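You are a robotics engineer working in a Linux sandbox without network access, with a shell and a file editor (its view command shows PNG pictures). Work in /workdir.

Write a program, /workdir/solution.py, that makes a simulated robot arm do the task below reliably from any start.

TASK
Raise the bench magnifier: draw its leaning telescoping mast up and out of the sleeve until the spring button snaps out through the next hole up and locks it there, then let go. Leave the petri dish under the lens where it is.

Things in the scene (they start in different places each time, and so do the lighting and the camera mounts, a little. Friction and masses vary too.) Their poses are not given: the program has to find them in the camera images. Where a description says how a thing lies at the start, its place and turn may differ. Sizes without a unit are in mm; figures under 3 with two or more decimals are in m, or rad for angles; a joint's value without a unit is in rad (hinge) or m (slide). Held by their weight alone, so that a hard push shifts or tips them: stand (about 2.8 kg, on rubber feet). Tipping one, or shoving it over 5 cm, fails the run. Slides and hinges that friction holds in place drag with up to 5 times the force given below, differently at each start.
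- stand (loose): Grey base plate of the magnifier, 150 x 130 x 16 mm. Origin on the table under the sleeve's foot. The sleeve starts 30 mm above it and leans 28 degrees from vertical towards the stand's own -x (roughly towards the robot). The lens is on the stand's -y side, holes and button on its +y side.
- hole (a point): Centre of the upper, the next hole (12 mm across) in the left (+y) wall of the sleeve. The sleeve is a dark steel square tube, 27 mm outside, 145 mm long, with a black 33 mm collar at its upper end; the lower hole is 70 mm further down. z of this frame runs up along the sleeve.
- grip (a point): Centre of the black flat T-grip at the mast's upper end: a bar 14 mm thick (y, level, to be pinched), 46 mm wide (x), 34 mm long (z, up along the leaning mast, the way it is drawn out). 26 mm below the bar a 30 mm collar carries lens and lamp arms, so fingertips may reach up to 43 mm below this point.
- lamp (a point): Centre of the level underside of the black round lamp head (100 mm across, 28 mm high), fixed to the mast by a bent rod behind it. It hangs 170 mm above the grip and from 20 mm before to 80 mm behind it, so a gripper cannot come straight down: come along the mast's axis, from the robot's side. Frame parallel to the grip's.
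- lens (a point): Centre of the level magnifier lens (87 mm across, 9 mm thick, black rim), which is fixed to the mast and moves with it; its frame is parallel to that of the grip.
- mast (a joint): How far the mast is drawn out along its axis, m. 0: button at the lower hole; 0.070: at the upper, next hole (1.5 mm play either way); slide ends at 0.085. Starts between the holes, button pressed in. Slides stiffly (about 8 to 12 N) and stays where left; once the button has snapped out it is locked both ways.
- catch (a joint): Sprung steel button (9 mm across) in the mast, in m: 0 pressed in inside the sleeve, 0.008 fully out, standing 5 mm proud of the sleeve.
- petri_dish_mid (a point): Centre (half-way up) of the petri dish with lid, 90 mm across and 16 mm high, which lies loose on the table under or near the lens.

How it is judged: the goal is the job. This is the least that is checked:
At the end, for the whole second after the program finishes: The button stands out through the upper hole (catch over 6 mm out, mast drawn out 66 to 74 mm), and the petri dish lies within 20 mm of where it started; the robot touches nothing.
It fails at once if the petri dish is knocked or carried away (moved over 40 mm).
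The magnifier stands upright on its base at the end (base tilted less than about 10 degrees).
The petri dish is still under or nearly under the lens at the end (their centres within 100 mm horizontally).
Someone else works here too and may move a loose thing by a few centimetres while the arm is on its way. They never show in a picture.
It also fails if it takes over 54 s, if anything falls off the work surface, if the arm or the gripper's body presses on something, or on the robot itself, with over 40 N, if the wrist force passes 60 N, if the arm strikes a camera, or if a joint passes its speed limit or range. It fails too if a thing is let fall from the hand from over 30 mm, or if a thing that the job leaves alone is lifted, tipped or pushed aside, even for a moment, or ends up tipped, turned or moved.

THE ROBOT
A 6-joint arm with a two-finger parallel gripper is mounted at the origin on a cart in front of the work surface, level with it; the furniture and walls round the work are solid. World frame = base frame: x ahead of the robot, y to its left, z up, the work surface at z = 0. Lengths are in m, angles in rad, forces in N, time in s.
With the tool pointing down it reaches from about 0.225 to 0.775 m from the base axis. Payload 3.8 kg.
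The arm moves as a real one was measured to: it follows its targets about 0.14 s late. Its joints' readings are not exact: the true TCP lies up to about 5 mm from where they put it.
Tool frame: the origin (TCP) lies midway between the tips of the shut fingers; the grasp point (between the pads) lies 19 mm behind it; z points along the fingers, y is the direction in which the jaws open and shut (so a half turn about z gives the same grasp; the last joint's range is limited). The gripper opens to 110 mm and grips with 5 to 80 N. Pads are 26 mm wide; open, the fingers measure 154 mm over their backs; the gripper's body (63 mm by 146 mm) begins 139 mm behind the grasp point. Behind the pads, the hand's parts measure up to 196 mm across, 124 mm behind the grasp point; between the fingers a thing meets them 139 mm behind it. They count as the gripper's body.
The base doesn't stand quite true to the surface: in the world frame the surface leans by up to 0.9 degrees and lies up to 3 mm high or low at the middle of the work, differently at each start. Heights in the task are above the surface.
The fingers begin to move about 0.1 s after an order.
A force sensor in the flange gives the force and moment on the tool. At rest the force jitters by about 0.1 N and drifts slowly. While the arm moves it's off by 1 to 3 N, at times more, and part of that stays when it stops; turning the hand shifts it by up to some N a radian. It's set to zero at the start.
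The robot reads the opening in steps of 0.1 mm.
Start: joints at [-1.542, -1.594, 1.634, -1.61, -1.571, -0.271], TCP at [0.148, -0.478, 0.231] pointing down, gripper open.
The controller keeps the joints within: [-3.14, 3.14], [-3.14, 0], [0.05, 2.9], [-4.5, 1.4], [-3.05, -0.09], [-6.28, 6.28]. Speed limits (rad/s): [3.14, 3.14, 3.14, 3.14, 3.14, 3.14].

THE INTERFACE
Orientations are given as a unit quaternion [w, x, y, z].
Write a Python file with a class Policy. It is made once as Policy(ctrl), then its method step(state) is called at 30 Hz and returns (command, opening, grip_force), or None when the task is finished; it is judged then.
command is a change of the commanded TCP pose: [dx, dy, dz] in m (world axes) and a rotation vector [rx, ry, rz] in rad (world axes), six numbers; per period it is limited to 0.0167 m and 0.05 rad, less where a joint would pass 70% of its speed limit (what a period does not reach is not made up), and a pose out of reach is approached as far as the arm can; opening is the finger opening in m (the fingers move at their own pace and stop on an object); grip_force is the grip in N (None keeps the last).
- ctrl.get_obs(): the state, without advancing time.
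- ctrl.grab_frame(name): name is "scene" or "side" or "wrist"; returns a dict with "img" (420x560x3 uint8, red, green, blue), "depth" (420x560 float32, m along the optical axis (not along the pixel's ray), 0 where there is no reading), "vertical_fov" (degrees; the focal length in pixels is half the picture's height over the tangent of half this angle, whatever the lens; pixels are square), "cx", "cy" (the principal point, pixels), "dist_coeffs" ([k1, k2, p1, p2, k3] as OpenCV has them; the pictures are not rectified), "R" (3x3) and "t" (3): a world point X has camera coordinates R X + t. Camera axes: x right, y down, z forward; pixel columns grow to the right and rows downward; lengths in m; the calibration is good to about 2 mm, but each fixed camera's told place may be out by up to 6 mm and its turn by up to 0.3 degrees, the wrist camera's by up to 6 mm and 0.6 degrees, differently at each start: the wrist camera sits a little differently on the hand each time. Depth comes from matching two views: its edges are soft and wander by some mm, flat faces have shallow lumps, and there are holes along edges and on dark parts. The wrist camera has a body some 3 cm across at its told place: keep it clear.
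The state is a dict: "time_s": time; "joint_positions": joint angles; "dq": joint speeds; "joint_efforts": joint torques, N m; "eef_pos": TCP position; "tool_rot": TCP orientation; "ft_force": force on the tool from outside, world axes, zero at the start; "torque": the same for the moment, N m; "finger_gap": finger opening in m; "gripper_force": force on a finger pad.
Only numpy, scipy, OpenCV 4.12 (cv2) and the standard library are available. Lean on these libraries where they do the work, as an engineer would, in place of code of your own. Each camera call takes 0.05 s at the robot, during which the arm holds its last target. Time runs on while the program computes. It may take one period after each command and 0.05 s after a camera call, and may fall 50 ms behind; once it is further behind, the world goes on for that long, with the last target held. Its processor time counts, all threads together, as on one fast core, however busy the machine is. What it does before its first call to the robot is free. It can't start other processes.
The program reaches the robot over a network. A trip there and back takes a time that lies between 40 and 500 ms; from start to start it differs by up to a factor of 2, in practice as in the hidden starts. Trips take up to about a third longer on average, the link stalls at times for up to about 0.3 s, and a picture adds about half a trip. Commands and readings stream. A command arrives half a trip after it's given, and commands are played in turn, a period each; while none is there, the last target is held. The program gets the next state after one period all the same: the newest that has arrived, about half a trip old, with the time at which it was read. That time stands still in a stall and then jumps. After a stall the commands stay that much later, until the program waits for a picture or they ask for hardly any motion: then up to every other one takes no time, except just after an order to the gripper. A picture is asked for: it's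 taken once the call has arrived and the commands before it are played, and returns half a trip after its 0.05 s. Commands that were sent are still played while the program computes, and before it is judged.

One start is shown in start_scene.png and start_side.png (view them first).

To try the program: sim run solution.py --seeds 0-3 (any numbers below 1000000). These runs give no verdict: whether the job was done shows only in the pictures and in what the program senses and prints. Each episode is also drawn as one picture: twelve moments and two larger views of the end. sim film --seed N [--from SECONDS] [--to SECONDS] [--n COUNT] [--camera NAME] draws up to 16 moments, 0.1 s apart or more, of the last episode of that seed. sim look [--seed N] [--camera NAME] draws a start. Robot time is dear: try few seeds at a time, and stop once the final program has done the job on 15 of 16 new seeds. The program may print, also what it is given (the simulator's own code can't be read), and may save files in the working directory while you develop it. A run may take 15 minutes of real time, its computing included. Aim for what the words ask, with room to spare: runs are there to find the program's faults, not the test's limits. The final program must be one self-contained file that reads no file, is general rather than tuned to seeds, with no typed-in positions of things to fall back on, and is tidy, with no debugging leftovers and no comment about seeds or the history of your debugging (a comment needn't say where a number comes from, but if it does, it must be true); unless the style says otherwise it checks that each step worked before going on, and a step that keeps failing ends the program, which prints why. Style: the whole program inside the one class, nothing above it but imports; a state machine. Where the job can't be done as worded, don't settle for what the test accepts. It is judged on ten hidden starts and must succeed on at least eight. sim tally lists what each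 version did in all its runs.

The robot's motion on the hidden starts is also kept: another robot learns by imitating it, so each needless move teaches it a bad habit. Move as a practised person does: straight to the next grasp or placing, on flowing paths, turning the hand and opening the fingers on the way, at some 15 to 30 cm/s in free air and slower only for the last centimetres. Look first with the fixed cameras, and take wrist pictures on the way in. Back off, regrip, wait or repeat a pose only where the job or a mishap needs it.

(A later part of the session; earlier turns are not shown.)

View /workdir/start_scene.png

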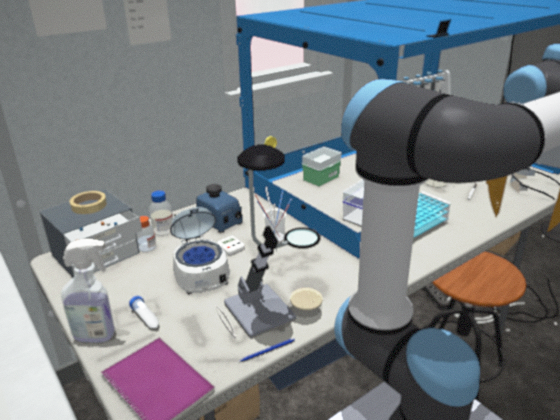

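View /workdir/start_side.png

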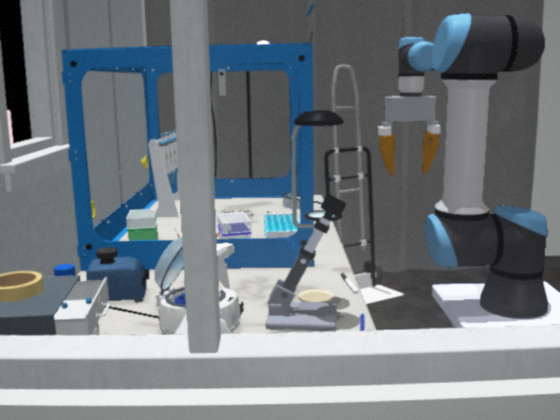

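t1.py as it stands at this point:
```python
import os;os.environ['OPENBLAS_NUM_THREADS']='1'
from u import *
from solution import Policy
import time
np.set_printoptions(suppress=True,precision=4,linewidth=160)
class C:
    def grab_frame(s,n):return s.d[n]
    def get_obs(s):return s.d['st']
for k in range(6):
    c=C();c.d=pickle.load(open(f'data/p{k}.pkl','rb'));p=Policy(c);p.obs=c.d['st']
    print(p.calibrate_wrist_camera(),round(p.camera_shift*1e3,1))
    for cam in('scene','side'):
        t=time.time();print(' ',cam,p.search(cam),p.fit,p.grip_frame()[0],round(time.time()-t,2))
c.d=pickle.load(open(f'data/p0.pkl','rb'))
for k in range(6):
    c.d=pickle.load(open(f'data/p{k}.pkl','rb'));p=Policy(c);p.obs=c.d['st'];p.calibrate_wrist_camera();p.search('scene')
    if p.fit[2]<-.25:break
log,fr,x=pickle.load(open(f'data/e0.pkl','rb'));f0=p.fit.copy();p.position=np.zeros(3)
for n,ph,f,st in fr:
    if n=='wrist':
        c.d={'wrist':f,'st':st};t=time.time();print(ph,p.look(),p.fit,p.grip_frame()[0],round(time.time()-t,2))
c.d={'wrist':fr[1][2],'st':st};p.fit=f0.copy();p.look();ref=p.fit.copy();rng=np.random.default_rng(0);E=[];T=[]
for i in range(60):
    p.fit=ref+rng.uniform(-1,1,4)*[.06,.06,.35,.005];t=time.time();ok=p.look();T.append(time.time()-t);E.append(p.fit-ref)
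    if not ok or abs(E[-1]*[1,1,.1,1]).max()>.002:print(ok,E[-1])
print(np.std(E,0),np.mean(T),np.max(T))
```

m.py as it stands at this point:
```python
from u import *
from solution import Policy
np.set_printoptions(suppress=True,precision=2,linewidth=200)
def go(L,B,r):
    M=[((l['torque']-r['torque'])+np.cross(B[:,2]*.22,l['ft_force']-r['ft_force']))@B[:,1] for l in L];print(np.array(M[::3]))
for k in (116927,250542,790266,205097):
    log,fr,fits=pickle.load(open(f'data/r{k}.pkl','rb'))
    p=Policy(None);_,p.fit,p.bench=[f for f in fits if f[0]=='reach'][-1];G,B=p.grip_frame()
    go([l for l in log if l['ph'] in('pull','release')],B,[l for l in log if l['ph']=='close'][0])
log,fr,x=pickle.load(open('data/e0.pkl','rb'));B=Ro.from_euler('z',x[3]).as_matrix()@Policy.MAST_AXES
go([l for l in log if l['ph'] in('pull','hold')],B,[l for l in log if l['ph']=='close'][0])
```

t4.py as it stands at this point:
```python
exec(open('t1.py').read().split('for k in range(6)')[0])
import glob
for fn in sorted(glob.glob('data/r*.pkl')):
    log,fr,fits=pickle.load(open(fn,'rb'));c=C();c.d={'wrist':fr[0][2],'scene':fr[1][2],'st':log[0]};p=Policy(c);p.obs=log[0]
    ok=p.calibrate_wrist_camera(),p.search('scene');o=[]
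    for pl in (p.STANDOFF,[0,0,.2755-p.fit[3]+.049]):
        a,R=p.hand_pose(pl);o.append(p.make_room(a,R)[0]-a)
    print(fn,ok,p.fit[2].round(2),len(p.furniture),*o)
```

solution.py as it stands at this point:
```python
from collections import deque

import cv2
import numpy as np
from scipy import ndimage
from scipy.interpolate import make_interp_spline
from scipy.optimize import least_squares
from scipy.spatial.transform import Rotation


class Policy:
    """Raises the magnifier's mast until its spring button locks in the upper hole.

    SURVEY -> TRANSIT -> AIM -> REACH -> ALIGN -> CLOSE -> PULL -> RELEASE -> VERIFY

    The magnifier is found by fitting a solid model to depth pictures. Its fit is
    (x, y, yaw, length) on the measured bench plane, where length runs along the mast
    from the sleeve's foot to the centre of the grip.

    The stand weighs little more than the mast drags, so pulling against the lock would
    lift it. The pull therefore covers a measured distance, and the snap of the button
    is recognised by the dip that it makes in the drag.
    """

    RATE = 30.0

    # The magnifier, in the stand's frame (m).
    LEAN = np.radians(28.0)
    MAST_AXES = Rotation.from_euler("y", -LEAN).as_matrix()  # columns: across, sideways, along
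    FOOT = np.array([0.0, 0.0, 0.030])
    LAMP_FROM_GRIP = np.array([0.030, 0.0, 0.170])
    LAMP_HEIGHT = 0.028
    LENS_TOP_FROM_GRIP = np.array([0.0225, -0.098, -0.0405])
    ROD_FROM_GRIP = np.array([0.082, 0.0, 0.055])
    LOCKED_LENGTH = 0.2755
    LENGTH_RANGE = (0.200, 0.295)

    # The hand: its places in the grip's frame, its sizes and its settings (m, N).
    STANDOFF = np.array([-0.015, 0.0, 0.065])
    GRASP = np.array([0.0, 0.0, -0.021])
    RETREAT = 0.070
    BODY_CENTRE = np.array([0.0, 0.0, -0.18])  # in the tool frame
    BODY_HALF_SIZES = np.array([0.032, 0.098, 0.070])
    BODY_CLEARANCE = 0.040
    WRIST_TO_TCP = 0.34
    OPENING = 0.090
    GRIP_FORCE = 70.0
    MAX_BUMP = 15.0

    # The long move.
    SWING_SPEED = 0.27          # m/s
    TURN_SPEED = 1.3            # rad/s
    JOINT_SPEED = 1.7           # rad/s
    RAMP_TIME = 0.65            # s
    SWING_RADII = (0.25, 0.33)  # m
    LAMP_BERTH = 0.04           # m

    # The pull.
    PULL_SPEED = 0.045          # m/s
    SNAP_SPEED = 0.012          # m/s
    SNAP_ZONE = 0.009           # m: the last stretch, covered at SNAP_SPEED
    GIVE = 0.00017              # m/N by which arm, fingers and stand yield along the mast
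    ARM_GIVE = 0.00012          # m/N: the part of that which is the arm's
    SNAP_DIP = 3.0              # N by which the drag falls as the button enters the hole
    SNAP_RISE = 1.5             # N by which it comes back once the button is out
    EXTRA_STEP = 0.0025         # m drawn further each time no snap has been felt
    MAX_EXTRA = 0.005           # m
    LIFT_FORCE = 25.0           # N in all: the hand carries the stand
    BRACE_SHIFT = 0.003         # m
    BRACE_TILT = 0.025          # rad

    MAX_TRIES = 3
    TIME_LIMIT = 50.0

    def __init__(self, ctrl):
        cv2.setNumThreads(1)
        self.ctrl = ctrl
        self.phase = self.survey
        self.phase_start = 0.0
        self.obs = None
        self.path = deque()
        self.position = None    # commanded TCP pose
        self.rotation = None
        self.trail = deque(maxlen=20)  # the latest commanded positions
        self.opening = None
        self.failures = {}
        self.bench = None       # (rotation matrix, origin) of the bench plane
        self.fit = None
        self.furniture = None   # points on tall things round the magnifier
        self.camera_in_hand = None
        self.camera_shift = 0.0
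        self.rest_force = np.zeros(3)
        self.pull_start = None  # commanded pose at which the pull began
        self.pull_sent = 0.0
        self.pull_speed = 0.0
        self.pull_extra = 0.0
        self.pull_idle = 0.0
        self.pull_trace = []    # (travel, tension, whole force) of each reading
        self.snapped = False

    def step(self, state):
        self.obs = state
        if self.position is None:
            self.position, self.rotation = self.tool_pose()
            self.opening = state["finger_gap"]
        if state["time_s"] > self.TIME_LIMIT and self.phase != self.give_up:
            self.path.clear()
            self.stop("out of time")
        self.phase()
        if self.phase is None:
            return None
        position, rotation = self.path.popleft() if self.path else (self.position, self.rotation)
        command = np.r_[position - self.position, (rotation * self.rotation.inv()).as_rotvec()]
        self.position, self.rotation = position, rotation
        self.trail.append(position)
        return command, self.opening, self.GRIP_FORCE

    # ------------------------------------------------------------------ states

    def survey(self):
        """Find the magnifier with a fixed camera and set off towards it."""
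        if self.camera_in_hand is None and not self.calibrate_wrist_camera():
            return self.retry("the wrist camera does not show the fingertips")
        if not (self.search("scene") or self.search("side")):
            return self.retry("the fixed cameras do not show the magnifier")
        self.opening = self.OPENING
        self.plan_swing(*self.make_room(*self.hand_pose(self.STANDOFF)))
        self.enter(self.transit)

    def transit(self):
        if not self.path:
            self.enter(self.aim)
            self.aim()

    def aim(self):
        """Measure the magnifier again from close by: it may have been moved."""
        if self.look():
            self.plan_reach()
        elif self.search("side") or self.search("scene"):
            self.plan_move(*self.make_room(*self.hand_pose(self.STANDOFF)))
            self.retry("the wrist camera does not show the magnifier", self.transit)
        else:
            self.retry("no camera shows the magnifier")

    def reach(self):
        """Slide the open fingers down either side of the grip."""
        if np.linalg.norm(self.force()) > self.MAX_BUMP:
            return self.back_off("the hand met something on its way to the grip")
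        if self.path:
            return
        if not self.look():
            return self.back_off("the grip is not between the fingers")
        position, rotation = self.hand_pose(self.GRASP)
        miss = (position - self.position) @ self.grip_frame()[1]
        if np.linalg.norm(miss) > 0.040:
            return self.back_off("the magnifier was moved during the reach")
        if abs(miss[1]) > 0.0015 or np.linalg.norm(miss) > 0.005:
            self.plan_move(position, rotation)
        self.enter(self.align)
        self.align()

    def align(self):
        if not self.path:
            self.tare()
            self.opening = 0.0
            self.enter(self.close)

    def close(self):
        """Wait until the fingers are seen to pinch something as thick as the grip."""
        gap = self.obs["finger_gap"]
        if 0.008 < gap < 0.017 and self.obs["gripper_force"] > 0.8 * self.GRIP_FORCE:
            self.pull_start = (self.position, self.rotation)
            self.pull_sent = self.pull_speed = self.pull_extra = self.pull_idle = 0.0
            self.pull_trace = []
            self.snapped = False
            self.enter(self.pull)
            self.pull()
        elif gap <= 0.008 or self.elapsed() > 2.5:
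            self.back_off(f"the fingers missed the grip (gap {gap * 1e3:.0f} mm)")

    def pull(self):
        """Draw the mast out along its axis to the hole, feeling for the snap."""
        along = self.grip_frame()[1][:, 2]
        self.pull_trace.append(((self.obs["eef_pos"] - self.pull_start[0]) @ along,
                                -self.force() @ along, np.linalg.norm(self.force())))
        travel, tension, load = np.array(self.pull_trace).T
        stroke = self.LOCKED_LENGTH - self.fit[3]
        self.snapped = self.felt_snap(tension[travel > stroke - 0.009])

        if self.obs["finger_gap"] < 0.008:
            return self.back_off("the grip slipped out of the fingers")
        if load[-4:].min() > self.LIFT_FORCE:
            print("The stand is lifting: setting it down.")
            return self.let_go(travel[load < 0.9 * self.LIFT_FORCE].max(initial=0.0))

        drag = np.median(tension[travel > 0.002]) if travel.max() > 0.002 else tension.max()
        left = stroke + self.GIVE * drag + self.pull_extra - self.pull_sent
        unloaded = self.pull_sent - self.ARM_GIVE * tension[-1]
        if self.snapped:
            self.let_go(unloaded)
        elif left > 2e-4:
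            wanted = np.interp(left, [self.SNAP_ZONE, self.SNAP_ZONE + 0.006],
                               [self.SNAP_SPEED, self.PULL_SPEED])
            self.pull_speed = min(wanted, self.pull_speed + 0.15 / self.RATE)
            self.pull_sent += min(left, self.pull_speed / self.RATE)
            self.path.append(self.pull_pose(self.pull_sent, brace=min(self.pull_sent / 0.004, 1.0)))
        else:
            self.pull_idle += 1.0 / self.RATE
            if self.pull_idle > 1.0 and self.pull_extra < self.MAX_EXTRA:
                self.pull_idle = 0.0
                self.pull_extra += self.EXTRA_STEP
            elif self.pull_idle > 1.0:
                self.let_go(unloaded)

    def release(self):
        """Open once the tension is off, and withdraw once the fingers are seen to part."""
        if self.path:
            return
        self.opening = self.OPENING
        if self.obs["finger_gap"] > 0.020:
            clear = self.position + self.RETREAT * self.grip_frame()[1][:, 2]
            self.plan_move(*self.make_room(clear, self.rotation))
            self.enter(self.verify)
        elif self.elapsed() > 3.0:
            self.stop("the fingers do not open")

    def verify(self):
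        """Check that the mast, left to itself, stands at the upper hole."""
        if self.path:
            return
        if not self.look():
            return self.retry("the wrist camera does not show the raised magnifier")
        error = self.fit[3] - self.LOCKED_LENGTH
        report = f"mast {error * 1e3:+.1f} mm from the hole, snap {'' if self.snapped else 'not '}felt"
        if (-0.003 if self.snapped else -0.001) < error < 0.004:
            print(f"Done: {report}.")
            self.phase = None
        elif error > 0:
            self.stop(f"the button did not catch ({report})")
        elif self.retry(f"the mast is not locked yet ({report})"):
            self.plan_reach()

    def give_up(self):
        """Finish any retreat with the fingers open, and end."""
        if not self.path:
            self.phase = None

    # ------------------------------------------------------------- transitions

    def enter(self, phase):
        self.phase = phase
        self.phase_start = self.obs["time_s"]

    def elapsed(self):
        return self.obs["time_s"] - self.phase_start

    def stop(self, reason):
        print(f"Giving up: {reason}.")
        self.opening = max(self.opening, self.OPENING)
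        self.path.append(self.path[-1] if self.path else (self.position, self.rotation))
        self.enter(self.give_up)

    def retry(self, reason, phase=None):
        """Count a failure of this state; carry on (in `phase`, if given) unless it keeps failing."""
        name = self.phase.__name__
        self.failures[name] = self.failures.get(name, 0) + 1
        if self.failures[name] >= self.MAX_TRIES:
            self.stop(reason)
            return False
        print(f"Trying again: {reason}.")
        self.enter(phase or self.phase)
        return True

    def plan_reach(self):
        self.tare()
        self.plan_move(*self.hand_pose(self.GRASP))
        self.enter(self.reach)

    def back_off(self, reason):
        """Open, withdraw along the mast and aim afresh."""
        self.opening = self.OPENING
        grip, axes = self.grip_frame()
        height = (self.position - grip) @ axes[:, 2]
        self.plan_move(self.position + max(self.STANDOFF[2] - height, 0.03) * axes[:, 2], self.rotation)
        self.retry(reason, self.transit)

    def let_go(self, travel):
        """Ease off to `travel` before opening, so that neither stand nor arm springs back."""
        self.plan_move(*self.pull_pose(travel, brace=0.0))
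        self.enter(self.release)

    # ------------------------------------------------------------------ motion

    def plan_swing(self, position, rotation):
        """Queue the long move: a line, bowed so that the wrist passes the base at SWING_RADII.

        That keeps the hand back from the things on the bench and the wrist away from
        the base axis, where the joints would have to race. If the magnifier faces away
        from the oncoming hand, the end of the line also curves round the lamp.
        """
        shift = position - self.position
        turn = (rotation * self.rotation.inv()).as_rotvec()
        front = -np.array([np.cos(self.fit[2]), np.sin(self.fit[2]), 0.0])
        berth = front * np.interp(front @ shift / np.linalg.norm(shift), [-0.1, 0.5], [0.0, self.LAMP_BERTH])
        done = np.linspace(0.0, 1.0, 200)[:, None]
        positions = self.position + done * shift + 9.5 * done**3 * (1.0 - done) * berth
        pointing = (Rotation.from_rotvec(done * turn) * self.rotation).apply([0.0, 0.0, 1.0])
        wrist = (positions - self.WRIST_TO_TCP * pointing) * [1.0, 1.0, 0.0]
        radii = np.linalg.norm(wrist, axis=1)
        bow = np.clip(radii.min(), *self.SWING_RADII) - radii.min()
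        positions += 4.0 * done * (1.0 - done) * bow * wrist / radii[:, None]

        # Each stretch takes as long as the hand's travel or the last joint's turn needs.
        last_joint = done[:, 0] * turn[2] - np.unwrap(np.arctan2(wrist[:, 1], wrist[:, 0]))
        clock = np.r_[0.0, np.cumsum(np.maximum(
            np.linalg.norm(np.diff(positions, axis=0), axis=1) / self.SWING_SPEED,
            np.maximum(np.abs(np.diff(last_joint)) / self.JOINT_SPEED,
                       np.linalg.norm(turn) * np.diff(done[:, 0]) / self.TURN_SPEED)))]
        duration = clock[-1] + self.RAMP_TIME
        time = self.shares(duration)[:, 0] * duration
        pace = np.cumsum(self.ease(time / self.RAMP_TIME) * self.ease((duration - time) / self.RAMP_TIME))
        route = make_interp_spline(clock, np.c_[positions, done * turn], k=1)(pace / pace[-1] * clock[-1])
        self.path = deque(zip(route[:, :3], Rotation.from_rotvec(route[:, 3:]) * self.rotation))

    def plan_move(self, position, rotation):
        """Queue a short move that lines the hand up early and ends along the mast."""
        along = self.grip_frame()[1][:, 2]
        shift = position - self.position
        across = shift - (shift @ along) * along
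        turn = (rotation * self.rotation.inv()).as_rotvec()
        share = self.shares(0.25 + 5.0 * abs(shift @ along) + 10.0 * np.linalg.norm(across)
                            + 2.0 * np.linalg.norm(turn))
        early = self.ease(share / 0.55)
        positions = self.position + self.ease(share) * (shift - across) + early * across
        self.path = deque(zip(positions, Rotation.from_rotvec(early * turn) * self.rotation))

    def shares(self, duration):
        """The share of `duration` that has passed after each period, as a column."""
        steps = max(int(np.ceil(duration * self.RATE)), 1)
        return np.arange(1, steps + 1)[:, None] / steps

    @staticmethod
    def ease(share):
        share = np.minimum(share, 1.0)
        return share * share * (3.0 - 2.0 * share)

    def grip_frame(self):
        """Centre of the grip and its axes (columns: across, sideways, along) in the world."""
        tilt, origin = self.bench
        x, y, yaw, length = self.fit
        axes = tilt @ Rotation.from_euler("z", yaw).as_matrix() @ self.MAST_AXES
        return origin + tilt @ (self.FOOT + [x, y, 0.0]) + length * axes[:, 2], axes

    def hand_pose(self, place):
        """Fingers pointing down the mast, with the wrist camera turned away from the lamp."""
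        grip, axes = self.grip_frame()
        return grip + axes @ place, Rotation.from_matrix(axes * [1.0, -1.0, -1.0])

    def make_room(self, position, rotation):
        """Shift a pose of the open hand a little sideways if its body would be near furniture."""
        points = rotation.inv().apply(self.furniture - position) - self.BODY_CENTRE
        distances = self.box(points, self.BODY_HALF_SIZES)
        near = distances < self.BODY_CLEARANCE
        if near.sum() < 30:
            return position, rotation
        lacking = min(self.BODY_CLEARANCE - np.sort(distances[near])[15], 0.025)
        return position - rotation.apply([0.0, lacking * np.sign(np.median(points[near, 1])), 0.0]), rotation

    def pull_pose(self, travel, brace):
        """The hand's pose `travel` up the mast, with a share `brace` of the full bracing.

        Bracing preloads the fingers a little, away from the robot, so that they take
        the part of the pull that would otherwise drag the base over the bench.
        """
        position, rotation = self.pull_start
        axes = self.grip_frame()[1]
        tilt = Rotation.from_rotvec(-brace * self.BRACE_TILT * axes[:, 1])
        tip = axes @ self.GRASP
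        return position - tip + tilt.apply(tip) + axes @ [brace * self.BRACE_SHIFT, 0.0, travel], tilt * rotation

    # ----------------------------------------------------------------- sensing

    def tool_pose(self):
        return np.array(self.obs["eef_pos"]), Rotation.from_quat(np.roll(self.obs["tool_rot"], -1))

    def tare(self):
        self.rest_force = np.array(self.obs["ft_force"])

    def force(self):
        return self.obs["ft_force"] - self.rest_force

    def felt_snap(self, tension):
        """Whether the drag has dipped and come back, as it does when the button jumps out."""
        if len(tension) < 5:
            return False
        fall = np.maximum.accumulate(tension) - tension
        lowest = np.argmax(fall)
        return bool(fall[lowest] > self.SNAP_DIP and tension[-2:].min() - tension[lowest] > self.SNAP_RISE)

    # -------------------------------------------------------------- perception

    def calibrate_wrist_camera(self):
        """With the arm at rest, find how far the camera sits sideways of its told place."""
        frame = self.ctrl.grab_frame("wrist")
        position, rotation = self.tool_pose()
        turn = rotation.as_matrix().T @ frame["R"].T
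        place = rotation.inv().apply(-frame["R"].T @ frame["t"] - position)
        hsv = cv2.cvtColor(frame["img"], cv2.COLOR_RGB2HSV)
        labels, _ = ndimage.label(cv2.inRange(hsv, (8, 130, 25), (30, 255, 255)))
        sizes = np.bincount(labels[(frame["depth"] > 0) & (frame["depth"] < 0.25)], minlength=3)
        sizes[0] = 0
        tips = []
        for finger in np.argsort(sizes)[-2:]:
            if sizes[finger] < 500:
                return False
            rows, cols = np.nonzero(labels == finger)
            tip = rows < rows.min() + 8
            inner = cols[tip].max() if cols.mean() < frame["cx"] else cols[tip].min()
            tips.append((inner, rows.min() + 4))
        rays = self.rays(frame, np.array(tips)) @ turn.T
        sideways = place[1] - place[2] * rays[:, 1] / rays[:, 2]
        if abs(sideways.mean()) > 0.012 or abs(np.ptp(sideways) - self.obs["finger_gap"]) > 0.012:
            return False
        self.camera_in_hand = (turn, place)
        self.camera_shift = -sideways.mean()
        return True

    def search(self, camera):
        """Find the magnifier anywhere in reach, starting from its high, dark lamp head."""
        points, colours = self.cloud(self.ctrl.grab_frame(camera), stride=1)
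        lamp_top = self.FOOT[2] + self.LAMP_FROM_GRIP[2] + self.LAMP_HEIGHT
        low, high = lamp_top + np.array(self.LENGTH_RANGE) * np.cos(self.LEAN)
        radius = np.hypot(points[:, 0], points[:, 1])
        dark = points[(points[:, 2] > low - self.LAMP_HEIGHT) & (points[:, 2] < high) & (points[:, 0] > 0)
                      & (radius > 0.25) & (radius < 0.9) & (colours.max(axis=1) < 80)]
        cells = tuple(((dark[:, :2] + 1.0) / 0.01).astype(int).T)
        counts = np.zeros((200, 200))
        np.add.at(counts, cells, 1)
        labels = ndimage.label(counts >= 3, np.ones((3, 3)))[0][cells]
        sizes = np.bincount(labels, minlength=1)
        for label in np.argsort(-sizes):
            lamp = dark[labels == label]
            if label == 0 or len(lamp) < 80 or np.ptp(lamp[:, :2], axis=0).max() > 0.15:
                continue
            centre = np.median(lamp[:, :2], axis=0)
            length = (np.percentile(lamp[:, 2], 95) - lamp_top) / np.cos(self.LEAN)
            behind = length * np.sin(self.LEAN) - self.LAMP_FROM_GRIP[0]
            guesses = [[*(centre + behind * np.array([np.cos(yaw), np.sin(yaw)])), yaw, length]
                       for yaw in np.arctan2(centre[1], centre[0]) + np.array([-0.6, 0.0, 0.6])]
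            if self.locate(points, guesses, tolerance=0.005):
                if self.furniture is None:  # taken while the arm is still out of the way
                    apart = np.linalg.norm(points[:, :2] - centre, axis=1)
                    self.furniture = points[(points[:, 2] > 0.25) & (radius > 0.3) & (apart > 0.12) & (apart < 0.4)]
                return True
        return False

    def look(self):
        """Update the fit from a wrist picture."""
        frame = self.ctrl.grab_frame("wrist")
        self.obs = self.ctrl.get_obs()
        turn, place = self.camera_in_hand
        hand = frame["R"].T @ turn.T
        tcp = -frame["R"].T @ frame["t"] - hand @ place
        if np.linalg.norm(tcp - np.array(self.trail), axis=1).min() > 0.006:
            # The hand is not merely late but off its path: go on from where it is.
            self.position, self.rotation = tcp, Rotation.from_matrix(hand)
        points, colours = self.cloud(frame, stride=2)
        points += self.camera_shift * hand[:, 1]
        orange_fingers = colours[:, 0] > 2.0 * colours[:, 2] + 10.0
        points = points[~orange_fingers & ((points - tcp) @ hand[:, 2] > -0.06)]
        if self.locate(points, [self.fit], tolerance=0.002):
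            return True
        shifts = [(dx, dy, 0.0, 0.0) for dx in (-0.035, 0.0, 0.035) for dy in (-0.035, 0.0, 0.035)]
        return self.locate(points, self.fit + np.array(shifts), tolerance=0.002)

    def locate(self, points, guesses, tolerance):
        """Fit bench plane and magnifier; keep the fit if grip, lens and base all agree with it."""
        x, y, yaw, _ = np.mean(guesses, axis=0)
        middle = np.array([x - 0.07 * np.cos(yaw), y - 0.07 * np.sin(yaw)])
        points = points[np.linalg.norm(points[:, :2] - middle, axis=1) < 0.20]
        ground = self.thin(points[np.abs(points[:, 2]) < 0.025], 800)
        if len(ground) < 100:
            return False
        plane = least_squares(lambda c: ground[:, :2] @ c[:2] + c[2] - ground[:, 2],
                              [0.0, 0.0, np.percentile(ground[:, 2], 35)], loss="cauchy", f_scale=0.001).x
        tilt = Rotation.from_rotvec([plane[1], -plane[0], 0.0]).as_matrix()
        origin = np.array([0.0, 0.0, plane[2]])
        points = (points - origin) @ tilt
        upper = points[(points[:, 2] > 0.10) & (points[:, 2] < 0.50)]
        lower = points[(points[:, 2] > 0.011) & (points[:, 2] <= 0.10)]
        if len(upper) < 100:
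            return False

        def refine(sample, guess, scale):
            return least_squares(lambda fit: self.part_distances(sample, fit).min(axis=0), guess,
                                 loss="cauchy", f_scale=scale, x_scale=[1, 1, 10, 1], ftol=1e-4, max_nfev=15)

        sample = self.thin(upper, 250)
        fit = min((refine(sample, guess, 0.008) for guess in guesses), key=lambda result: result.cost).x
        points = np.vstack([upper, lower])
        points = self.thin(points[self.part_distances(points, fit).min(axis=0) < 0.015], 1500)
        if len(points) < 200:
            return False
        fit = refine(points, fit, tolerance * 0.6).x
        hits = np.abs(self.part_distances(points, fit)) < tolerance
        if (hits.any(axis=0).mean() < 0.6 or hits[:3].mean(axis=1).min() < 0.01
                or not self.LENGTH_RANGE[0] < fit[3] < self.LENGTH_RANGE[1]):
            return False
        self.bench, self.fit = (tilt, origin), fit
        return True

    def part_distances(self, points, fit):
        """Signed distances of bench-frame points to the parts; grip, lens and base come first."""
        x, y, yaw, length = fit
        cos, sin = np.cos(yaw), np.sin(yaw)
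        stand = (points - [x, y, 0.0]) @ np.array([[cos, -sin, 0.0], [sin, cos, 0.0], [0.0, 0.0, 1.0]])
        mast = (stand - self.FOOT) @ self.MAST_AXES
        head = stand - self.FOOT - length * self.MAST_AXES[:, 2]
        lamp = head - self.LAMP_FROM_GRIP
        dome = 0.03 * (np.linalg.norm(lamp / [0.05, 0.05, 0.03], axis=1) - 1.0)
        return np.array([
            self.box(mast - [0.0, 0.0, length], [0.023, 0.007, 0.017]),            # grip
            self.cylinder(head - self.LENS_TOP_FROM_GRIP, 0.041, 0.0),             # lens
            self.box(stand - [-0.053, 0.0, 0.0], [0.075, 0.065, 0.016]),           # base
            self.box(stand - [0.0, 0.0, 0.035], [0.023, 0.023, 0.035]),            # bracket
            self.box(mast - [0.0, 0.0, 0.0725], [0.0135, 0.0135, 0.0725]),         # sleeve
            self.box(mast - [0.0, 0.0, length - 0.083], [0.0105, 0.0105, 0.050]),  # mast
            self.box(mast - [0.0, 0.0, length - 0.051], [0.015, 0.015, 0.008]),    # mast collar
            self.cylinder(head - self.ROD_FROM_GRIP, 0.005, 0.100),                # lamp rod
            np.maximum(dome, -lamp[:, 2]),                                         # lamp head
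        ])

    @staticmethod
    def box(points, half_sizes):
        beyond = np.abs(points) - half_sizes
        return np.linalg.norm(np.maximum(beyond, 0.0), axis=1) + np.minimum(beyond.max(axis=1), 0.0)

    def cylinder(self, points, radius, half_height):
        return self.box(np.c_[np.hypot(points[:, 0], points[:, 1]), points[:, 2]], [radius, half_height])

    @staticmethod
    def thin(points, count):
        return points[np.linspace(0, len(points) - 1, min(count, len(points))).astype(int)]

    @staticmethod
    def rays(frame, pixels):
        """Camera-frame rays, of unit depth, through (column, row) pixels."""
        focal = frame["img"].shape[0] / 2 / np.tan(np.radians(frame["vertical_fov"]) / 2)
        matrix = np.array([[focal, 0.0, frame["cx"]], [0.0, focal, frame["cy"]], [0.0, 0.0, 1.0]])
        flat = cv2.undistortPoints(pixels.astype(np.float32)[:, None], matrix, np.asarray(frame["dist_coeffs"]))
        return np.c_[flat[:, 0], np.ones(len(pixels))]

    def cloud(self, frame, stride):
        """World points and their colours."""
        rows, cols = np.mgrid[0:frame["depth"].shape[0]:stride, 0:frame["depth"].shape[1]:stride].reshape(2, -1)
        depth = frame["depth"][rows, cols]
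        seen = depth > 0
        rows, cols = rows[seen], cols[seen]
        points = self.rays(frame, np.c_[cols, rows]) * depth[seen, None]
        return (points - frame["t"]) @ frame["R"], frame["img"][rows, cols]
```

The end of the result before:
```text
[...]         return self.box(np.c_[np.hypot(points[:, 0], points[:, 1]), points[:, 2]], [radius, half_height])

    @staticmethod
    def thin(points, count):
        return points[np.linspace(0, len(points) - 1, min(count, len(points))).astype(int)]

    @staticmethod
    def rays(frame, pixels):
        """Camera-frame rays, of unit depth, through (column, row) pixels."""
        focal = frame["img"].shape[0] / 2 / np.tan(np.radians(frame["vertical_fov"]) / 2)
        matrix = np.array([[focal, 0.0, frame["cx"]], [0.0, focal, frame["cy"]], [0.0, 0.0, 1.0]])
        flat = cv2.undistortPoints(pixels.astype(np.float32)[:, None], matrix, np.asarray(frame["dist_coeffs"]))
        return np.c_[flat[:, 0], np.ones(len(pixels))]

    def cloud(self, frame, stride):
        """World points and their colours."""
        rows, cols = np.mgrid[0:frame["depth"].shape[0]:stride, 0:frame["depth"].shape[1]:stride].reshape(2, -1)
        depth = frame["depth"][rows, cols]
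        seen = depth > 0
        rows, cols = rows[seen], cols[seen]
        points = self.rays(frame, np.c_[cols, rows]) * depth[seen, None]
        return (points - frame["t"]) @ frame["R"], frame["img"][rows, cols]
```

```bash
cd /workdir; python3 - <<'E'
s=open('solution.py').read()
def rep(a,b,n=1):
    global s
    assert s.count(a)==n,a
    s=s.replace(a,b)
rep("""            return self.retry("the wrist camera does not show the fingertips")
""","""            print("The fingertips were not found: going by the wrist camera's told place.")
""")
rep("""        self.camera_in_hand = (turn, place)
        self.camera_shift""","""        self.camera_shift""")
rep("""        hsv = cv2""","""        self.camera_in_hand = (turn, place)
        hsv = cv2""")
rep("(0.003 if","(0.003 if",0)
rep("> 0.012 or abs(np.ptp(sideways) - self.obs[\"finger_gap\"]) > 0.012","> 0.012 or abs(np.ptp(sideways) - self.obs[\"finger_gap\"]) > 0.010")
open('solution.py','w').write(s)
t=s.replace("        if abs(sideways.mean()) >","        print('gap err',round((np.ptp(sideways)-self.obs['finger_gap'])*1e3,1),end=' ')\n        if abs(sideways.mean()) >").replace("        if (hits.any(axis=0)","        print('|',hits.any(axis=0).mean().round(2),hits[:3].mean(axis=1).round(2),end=' ')\n        if (hits.any(axis=0)")
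open('solm.py','w').write(t)
E
cat > t5.py <<'E'
exec(open('t1.py').read().split('for k in range(6)')[0].replace('from solution','from solm'))
import glob
for fn in sorted(glob.glob('data/r*.pkl')):
    log,fr,fits=pickle.load(open(fn,'rb'));c=C();c.d={'wrist':fr[0][2],'scene':fr[1][2],'st':log[0]};p=Policy(c);p.obs=log[0];p.trail.append(np.zeros(3))
    p.calibrate_wrist_camera();p.search('scene')
    for f in fr[2:5]: c.d['wrist']=f[2];p.look()
    print()
E
python3 t5.py; sim run solution.py --seeds 219
```

```text
gap err 0.5 | 0.94 [0.05 0.08 0.38] | 0.9 [0.05 0.25 0.46] | 0.93 [0.08 0.27 0.47] | 0.9 [0.05 0.27 0.43] 
gap err 2.0 | 0.93 [0.04 0.1  0.4 ] | 0.91 [0.06 0.22 0.5 ] | 0.92 [0.07 0.23 0.5 ] | 0.91 [0.07 0.23 0.46] 
gap err 2.3 | 0.94 [0.05 0.09 0.4 ] | 0.9 [0.05 0.25 0.48] | 0.92 [0.07 0.27 0.47] | 0.9 [0.06 0.27 0.43] 
gap err -2.6 | 0.95 [0.05 0.09 0.39] | 0.9 [0.04 0.25 0.46] | 0.92 [0.07 0.28 0.46] | 0.88 [0.07 0.26 0.43] 
gap err 1.0 | 0.94 [0.03 0.11 0.4 ] | 0.9 [0.06 0.23 0.48] | 0.93 [0.08 0.27 0.47] | 0.89 [0.06 0.27 0.43] 
gap err 2.2 | 0.95 [0.05 0.12 0.42] | 0.89 [0.06 0.21 0.49] | 0.91 [0.08 0.23 0.49] | 0.89 [0.06 0.23 0.45] 
gap err 0.0 | 0.93 [0.04 0.1  0.4 ] | 0.91 [0.06 0.24 0.46] | 0.92 [0.07 0.28 0.44] | 0.9 [0.07 0.27 0.42] 
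gap err -1.4 | 0.94 [0.04 0.1  0.41] | 0.9 [0.05 0.26 0.45] | 0.91 [0.07 0.28 0.45] | 0.89 [0.06 0.28 0.42] 
gap err -1.2 | 0.9 [0.04 0.02 0.41] | 0.9 [0.05 0.22 0.51] | 0.91 [0.08 0.24 0.5 ] | 0.89 [0.07 0.23 0.46] 
gap err 0.4 | 0.94 [0.04 0.11 0.43] | 0.9 [0.05 0.25 0.47] | 0.92 [0.07 0.27 0.47] | 0.9 [0.06 0.28 0.42] 
gap err 1.5 | 0.93 [0.04 0.1  0.4 ] | 0.91 [0.05 0.23 0.49] | 0.93 [0.07 0.26 0.47] | 0.89 [0.06 0.27 0.42] 
gap err -0.6 | 0.92 [0.02 0.14 0.41] | 0.91 [0.06 0.3  0.4 ] | 0.91 [0.08 0.26 0.45] | 0.9 [0.07 0.25 0.44] 
gap err 1.5 | 0.95 [0.02 0.13 0.44] | 0.91 [0.06 0.22 0.5 ] | 0.92 [0.08 0.22 0.49] | 0.89 [0.07 0.24 0.44] 
gap err 0.9 | 0.93 [0.04 0.09 0.41] | 0.9 [0.05 0.25 0.46] | 0.92 [0.08 0.27 0.46] | 0.9 [0.06 0.27 0.44] 
gap err -0.9 | 0.95 [0.04 0.09 0.41] | 0.91 [0.06 0.26 0.48] | 0.92 [0.08 0.25 0.48] | 0.9 [0.07 0.25 0.45] 
gap err 1.5 | 0.92 [0.06 0.03 0.39] | 0.9 [0.06 0.22 0.48] | 0.92 [0.08 0.25 0.47] | 0.89 [0.07 0.23 0.45] 
seed 219: ran (11.8 s, 0.2 s of it while the program computed)
  peaks (forces smoothed over 0.04 s; joint_speed as a share of its limit): {'wrist_N': 19.79, 'joint_speed': 0.4}
  printed:
    Done: mast +0.8 mm from the hole, snap felt.
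seed 219 drawn, picture: /workdir/pics/film_27_219.png
1 run
```

```bash
cd /workdir; sed -i 's/hits\[:3\].mean(axis=1).min() < 0.01/hits[:3].mean(axis=1).min() < 0.005/' solution.py; sim run solution.py --seeds 5000-5007 | grep -v drawn
```

```text
seed 5000: ran (12.87 s, 0.12 s of it while the program computed)
  peaks (forces smoothed over 0.04 s; joint_speed as a share of its limit): {'wrist_N': 20.45, 'joint_speed': 0.58}
  printed:
    Done: mast +0.9 mm from the hole, snap felt.
seed 5001: ran (12.87 s, 0.16 s of it while the program computed)
  peaks (forces smoothed over 0.04 s; joint_speed as a share of its limit): {'wrist_N': 20.54, 'joint_speed': 0.49}
  printed:
    Done: mast +1.4 mm from the hole, snap felt.
seed 5002: ran (13.23 s, 0.15 s of it while the program computed)
  peaks (forces smoothed over 0.04 s; joint_speed as a share of its limit): {'wrist_N': 20.37, 'joint_speed': 0.55}
  printed:
    Done: mast +0.7 mm from the hole, snap felt.
seed 5003: ran (12.93 s, 0.24 s of it while the program computed)
  peaks (forces smoothed over 0.04 s; joint_speed as a share of its limit): {'wrist_N': 20.08, 'joint_speed': 0.54}
  printed:
    Done: mast +1.2 mm from the hole, snap felt.
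seed 5004: ran (13.46 s, 0.17 s of it while the program computed)
  peaks (forces smoothed over 0.04 s; joint_speed as a share of its limit): {'wrist_N': 20.76, 'joint_speed': 0.55}
  printed:
    Done: mast +0.4 mm from the hole, snap felt.
seed 5005: ran (11.5 s, 0.35 s of it while the program computed)
  peaks (forces smoothed over 0.04 s; joint_speed as a share of its limit): {'wrist_N': 20.24, 'joint_speed': 0.52}
  printed:
    Done: mast +0.8 mm from the hole, snap felt.
seed 5006: ran (11.21 s, 0.14 s of it while the program computed)
  peaks (forces smoothed over 0.04 s; joint_speed as a share of its limit): {'wrist_N': 16.54, 'joint_speed': 0.55}
  printed:
    Done: mast +0.7 mm from the hole, snap felt.
seed 5007: ran (11.77 s, 0.17 s of it while the program computed)
  peaks (forces smoothed over 0.04 s; joint_speed as a share of its limit): {'wrist_N': 17.82, 'joint_speed': 0.51}
  printed:
    Done: mast +1.2 mm from the hole, snap felt.
8 run
```

```bash
cd /workdir; sim run solution.py --seeds 5008-5015 | grep -v drawn; sim tally; python3 -c "
import cv2,numpy as np,glob
I=[cv2.imread(glob.glob(f'pics/film_*_{s}.png')[0])[675:] for s in range(5000,5016)]
S=[cv2.resize(i[150:380,820:1050],None,fx=2,fy=2,interpolation=cv2.INTER_CUBIC) for i in I];W=[i[40:320,110:450] for i in I]
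for n,J in(('o',S),('o2',W)):cv2.imwrite(n+'.png',np.vstack([np.hstack(J[r*4:r*4+4]) for r in range(4)]))"
```

View /workdir/o.png

View /workdir/o2.png

```text
seed 5008: ran (11.45 s, 0.09 s of it while the program computed)
  peaks (forces smoothed over 0.04 s; joint_speed as a share of its limit): {'wrist_N': 18.35, 'joint_speed': 0.47}
  printed:
    Done: mast +1.1 mm from the hole, snap felt.
seed 5009: ran (12.47 s, 0.07 s of it while the program computed)
  peaks (forces smoothed over 0.04 s; joint_speed as a share of its limit): {'wrist_N': 20.38, 'joint_speed': 0.56}
  printed:
    Done: mast +1.0 mm from the hole, snap felt.
seed 5010: ran (11.35 s, 0.13 s of it while the program computed)
  peaks (forces smoothed over 0.04 s; joint_speed as a share of its limit): {'wrist_N': 19.6, 'joint_speed': 0.56}
  printed:
    Done: mast +1.0 mm from the hole, snap felt.
seed 5011: ran (11.57 s, 0.21 s of it while the program computed)
  peaks (forces smoothed over 0.04 s; joint_speed as a share of its limit): {'wrist_N': 20.56, 'joint_speed': 0.55}
  printed:
    Done: mast +0.8 mm from the hole, snap felt.
seed 5012: ran (11.67 s, 0.17 s of it while the program computed)
  peaks (forces smoothed over 0.04 s; joint_speed as a share of its limit): {'wrist_N': 19.92, 'joint_speed': 0.57}
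  printed:
    Done: mast +0.5 mm from the hole, snap felt.
seed 5013: ran (12.07 s, 0.28 s of it while the program computed)
  peaks (forces smoothed over 0.04 s; joint_speed as a share of its limit): {'wrist_N': 20.0, 'joint_speed': 0.52}
  printed:
    Done: mast +1.0 mm from the hole, snap felt.
seed 5014: ran (13.13 s, 0.26 s of it while the program computed)
  peaks (forces smoothed over 0.04 s; joint_speed as a share of its limit): {'wrist_N': 19.62, 'joint_speed': 0.55}
  printed:
    Done: mast +0.9 mm from the hole, snap felt.
seed 5015: ran (12.59 s, 0.13 s of it while the program computed)
  peaks (forces smoothed over 0.04 s; joint_speed as a share of its limit): {'wrist_N': 20.46, 'joint_speed': 0.48}
  printed:
    Done: mast +1.7 mm from the hole, snap felt.
8 run
version 1, probe.py: 6 runs, on seeds 0-5; peak wrist force 0 N, highest fall 0 mm, largest shift of a thing to be left alone 0 mm
version 2, exp1.py: 1 runs, on seeds 0; peak wrist force 24 N, highest fall 0 mm, largest shift of a thing to be left alone 0 mm
version 3, dbg.py: 4 runs, on seeds 1-4; peak wrist force 20 N, highest fall 0 mm, largest shift of a thing to be left alone 0 mm
version 4, dbg.py: 6 runs, on seeds 5-10; peak wrist force 20 N, highest fall 0 mm, largest shift of a thing to be left alone 0 mm
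version 5, dbg.py: 3 runs, on seeds 4-5,10; peak wrist force 20 N, highest fall 0 mm, largest shift of a thing to be left alone 0 mm
version 6, dbgA.py: 1 runs, on seeds 11; peak wrist force 18 N, highest fall 0 mm, largest shift of a thing to be left alone 0 mm
version 7, dbgB.py: 1 runs, on seeds 12; peak wrist force 21 N, highest fall 0 mm, largest shift of a thing to be left alone 0 mm
version 8, dbgC.py: 1 runs, on seeds 13; peak wrist force 21 N, highest fall 0 mm, largest shift of a thing to be left alone 0 mm
version 9, dbg.py: 3 runs, on seeds 209,215,219; peak wrist force 20 N, highest fall 0 mm, largest shift of a thing to be left alone 0 mm
version 10, solution.py: 1 runs, on seeds 219; peak wrist force 20 N, highest fall 0 mm, largest shift of a thing to be left alone 0 mm
version 11, solution.py as it stands: 16 runs, on seeds 5000-5015; peak wrist force 21 N, highest fall 0 mm, largest shift of a thing to be left alone 0 mm
```

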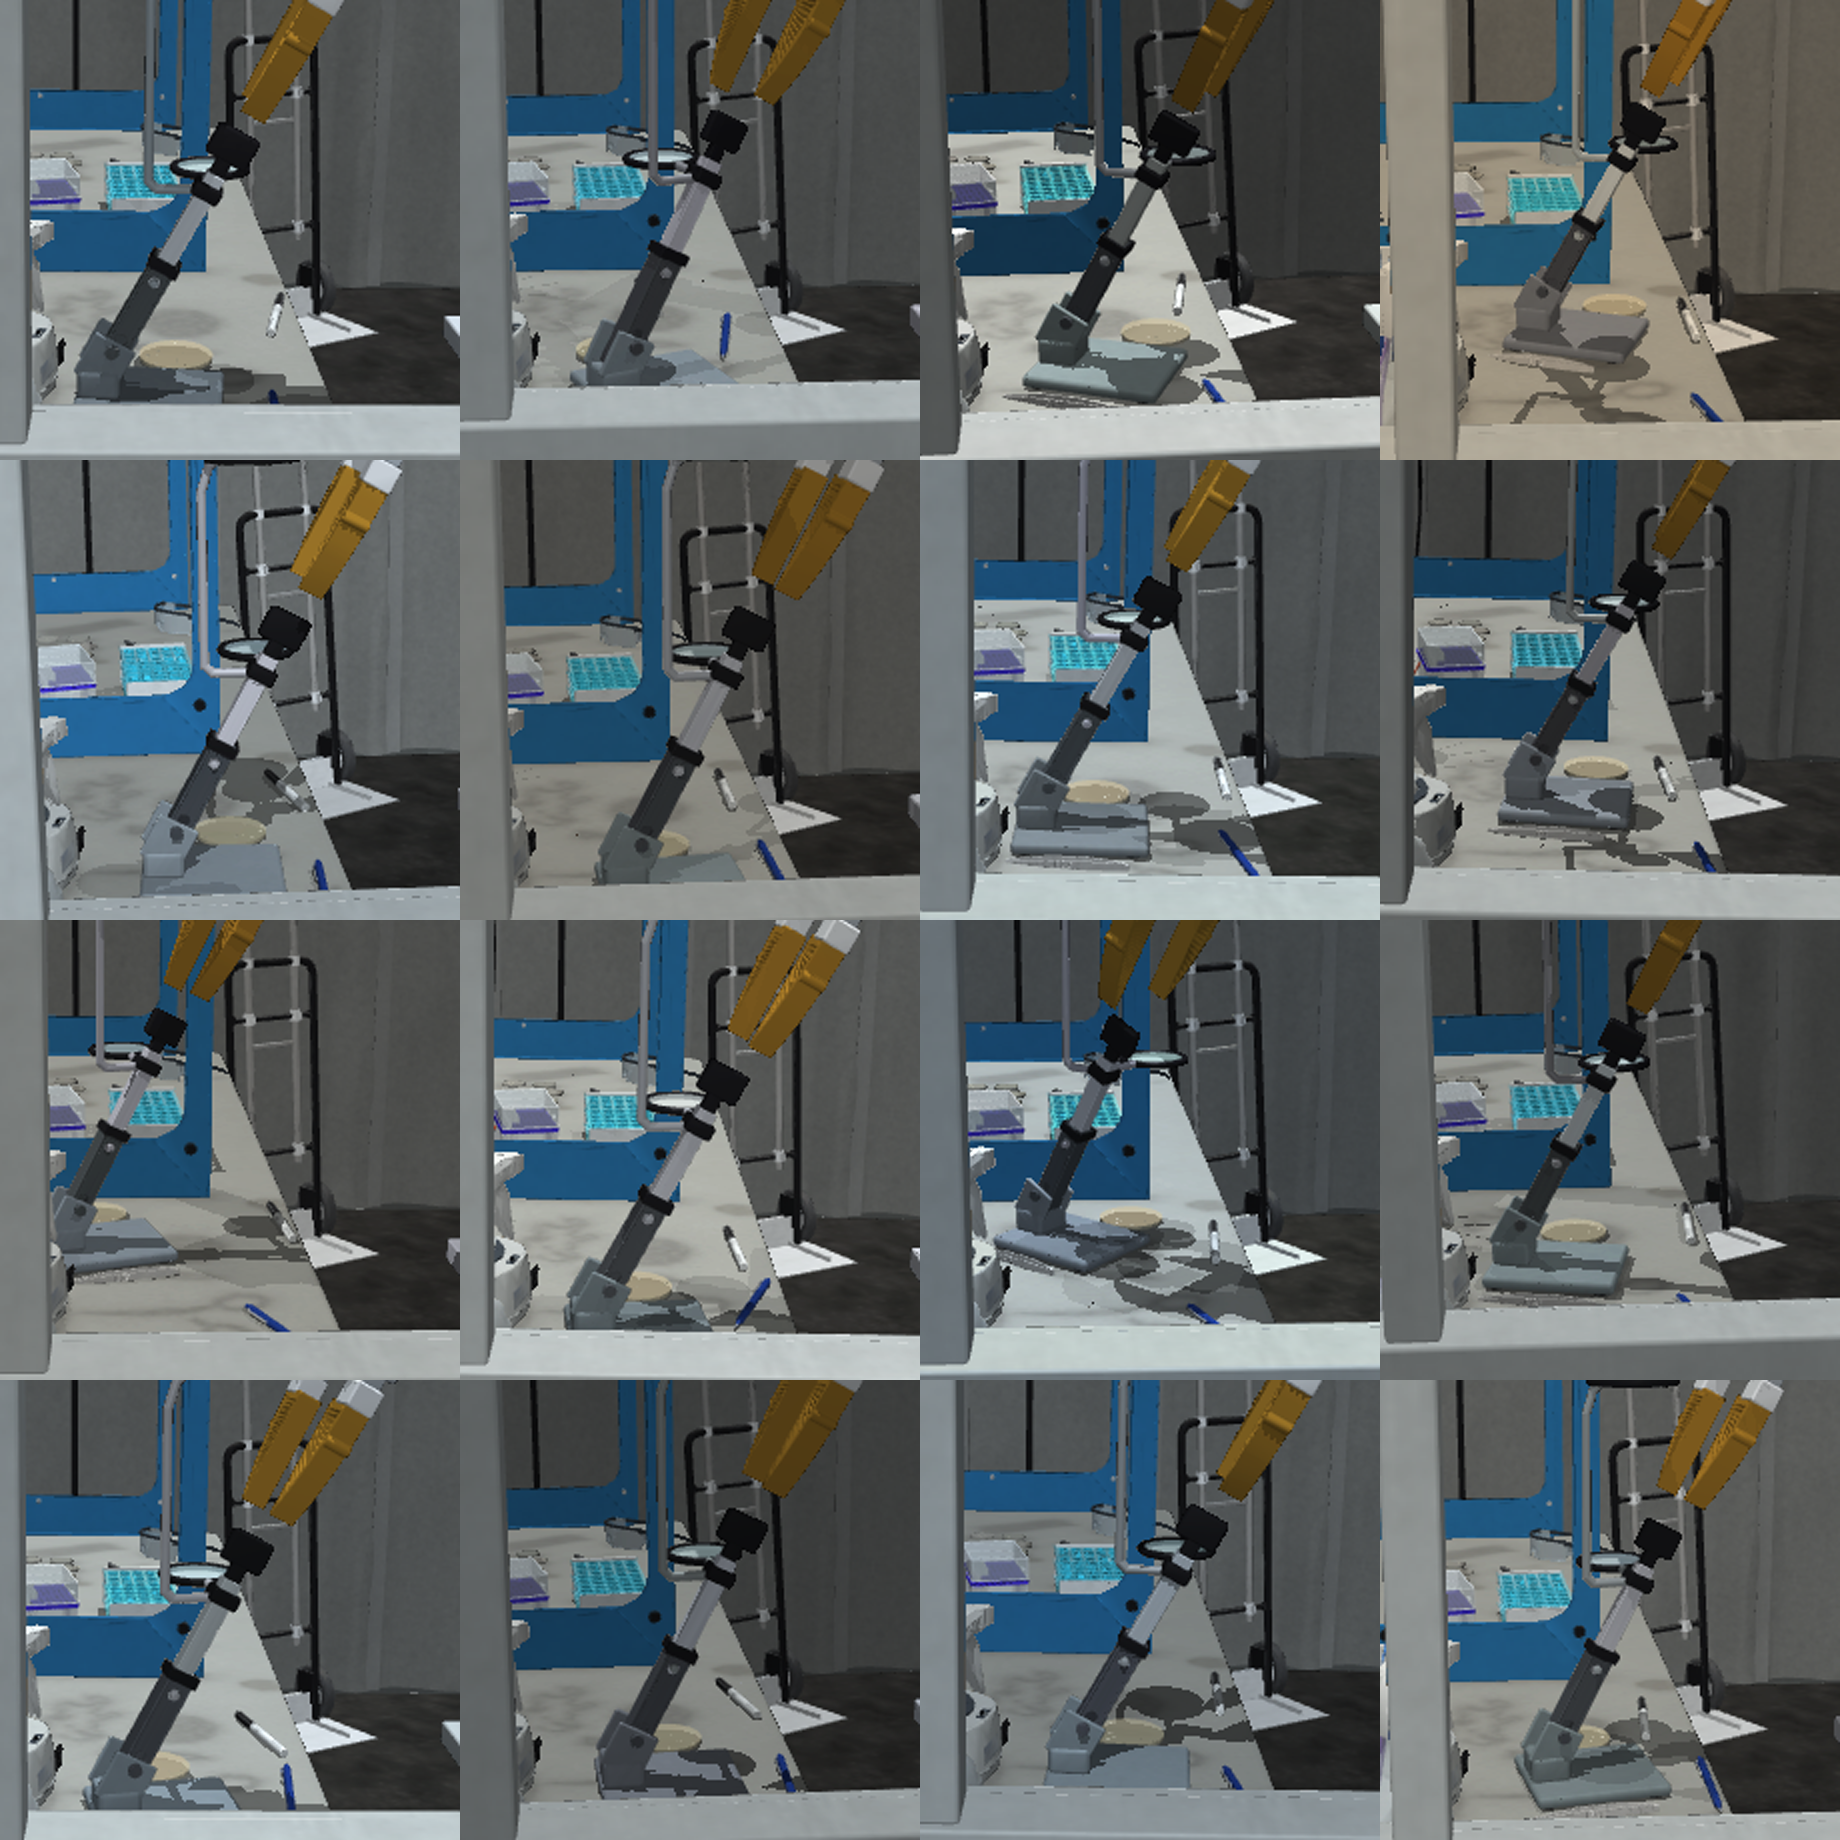

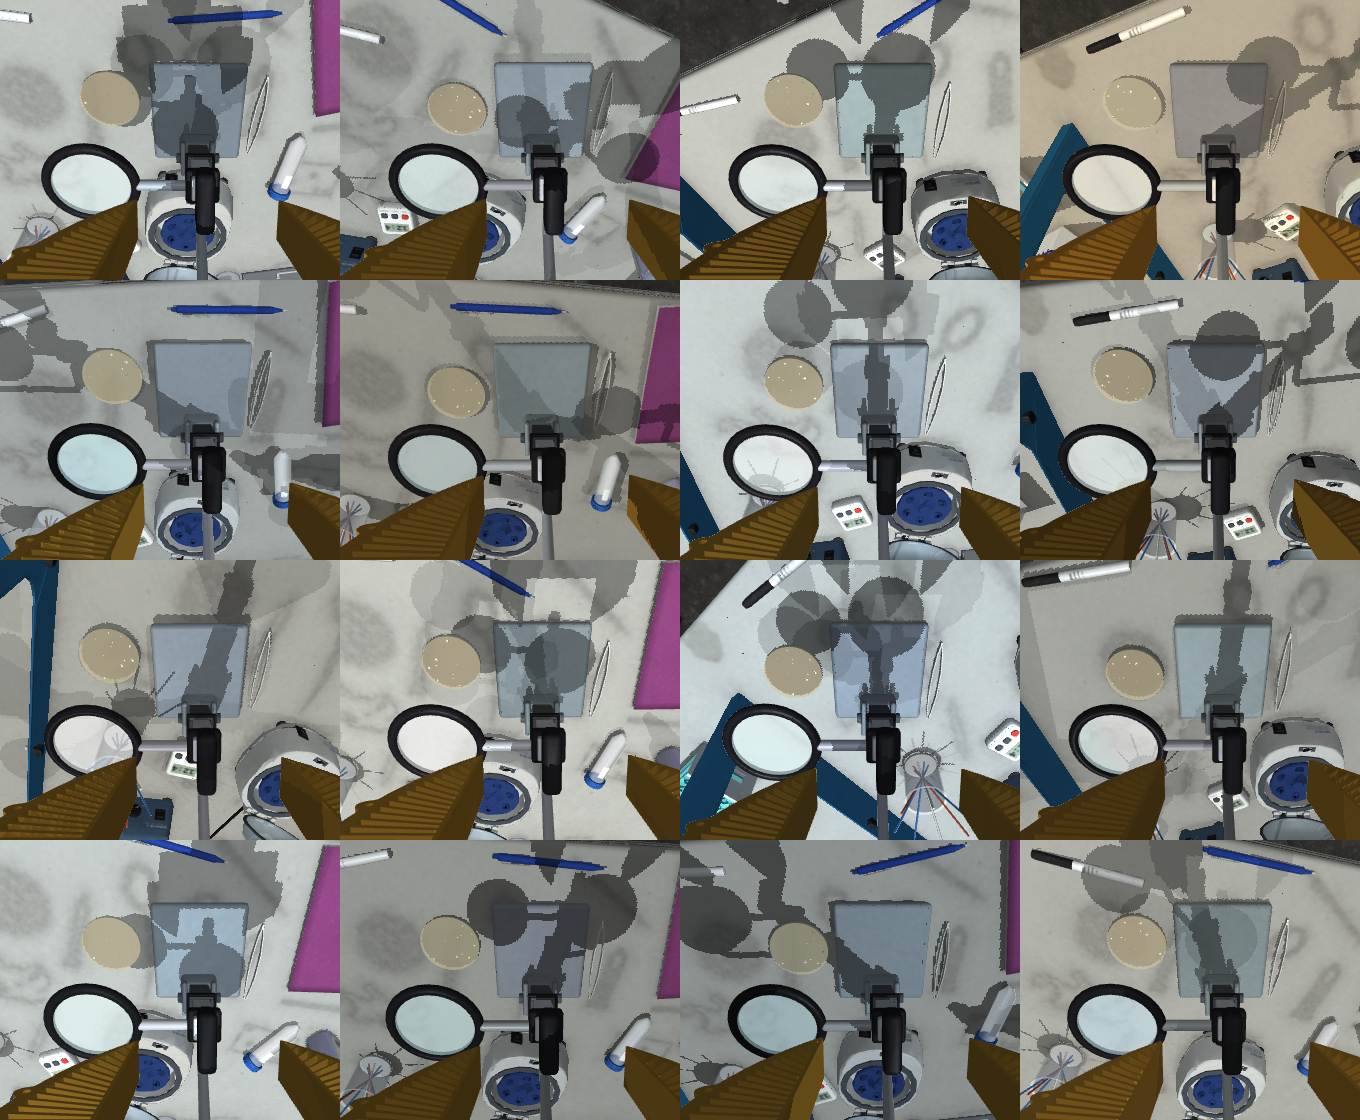

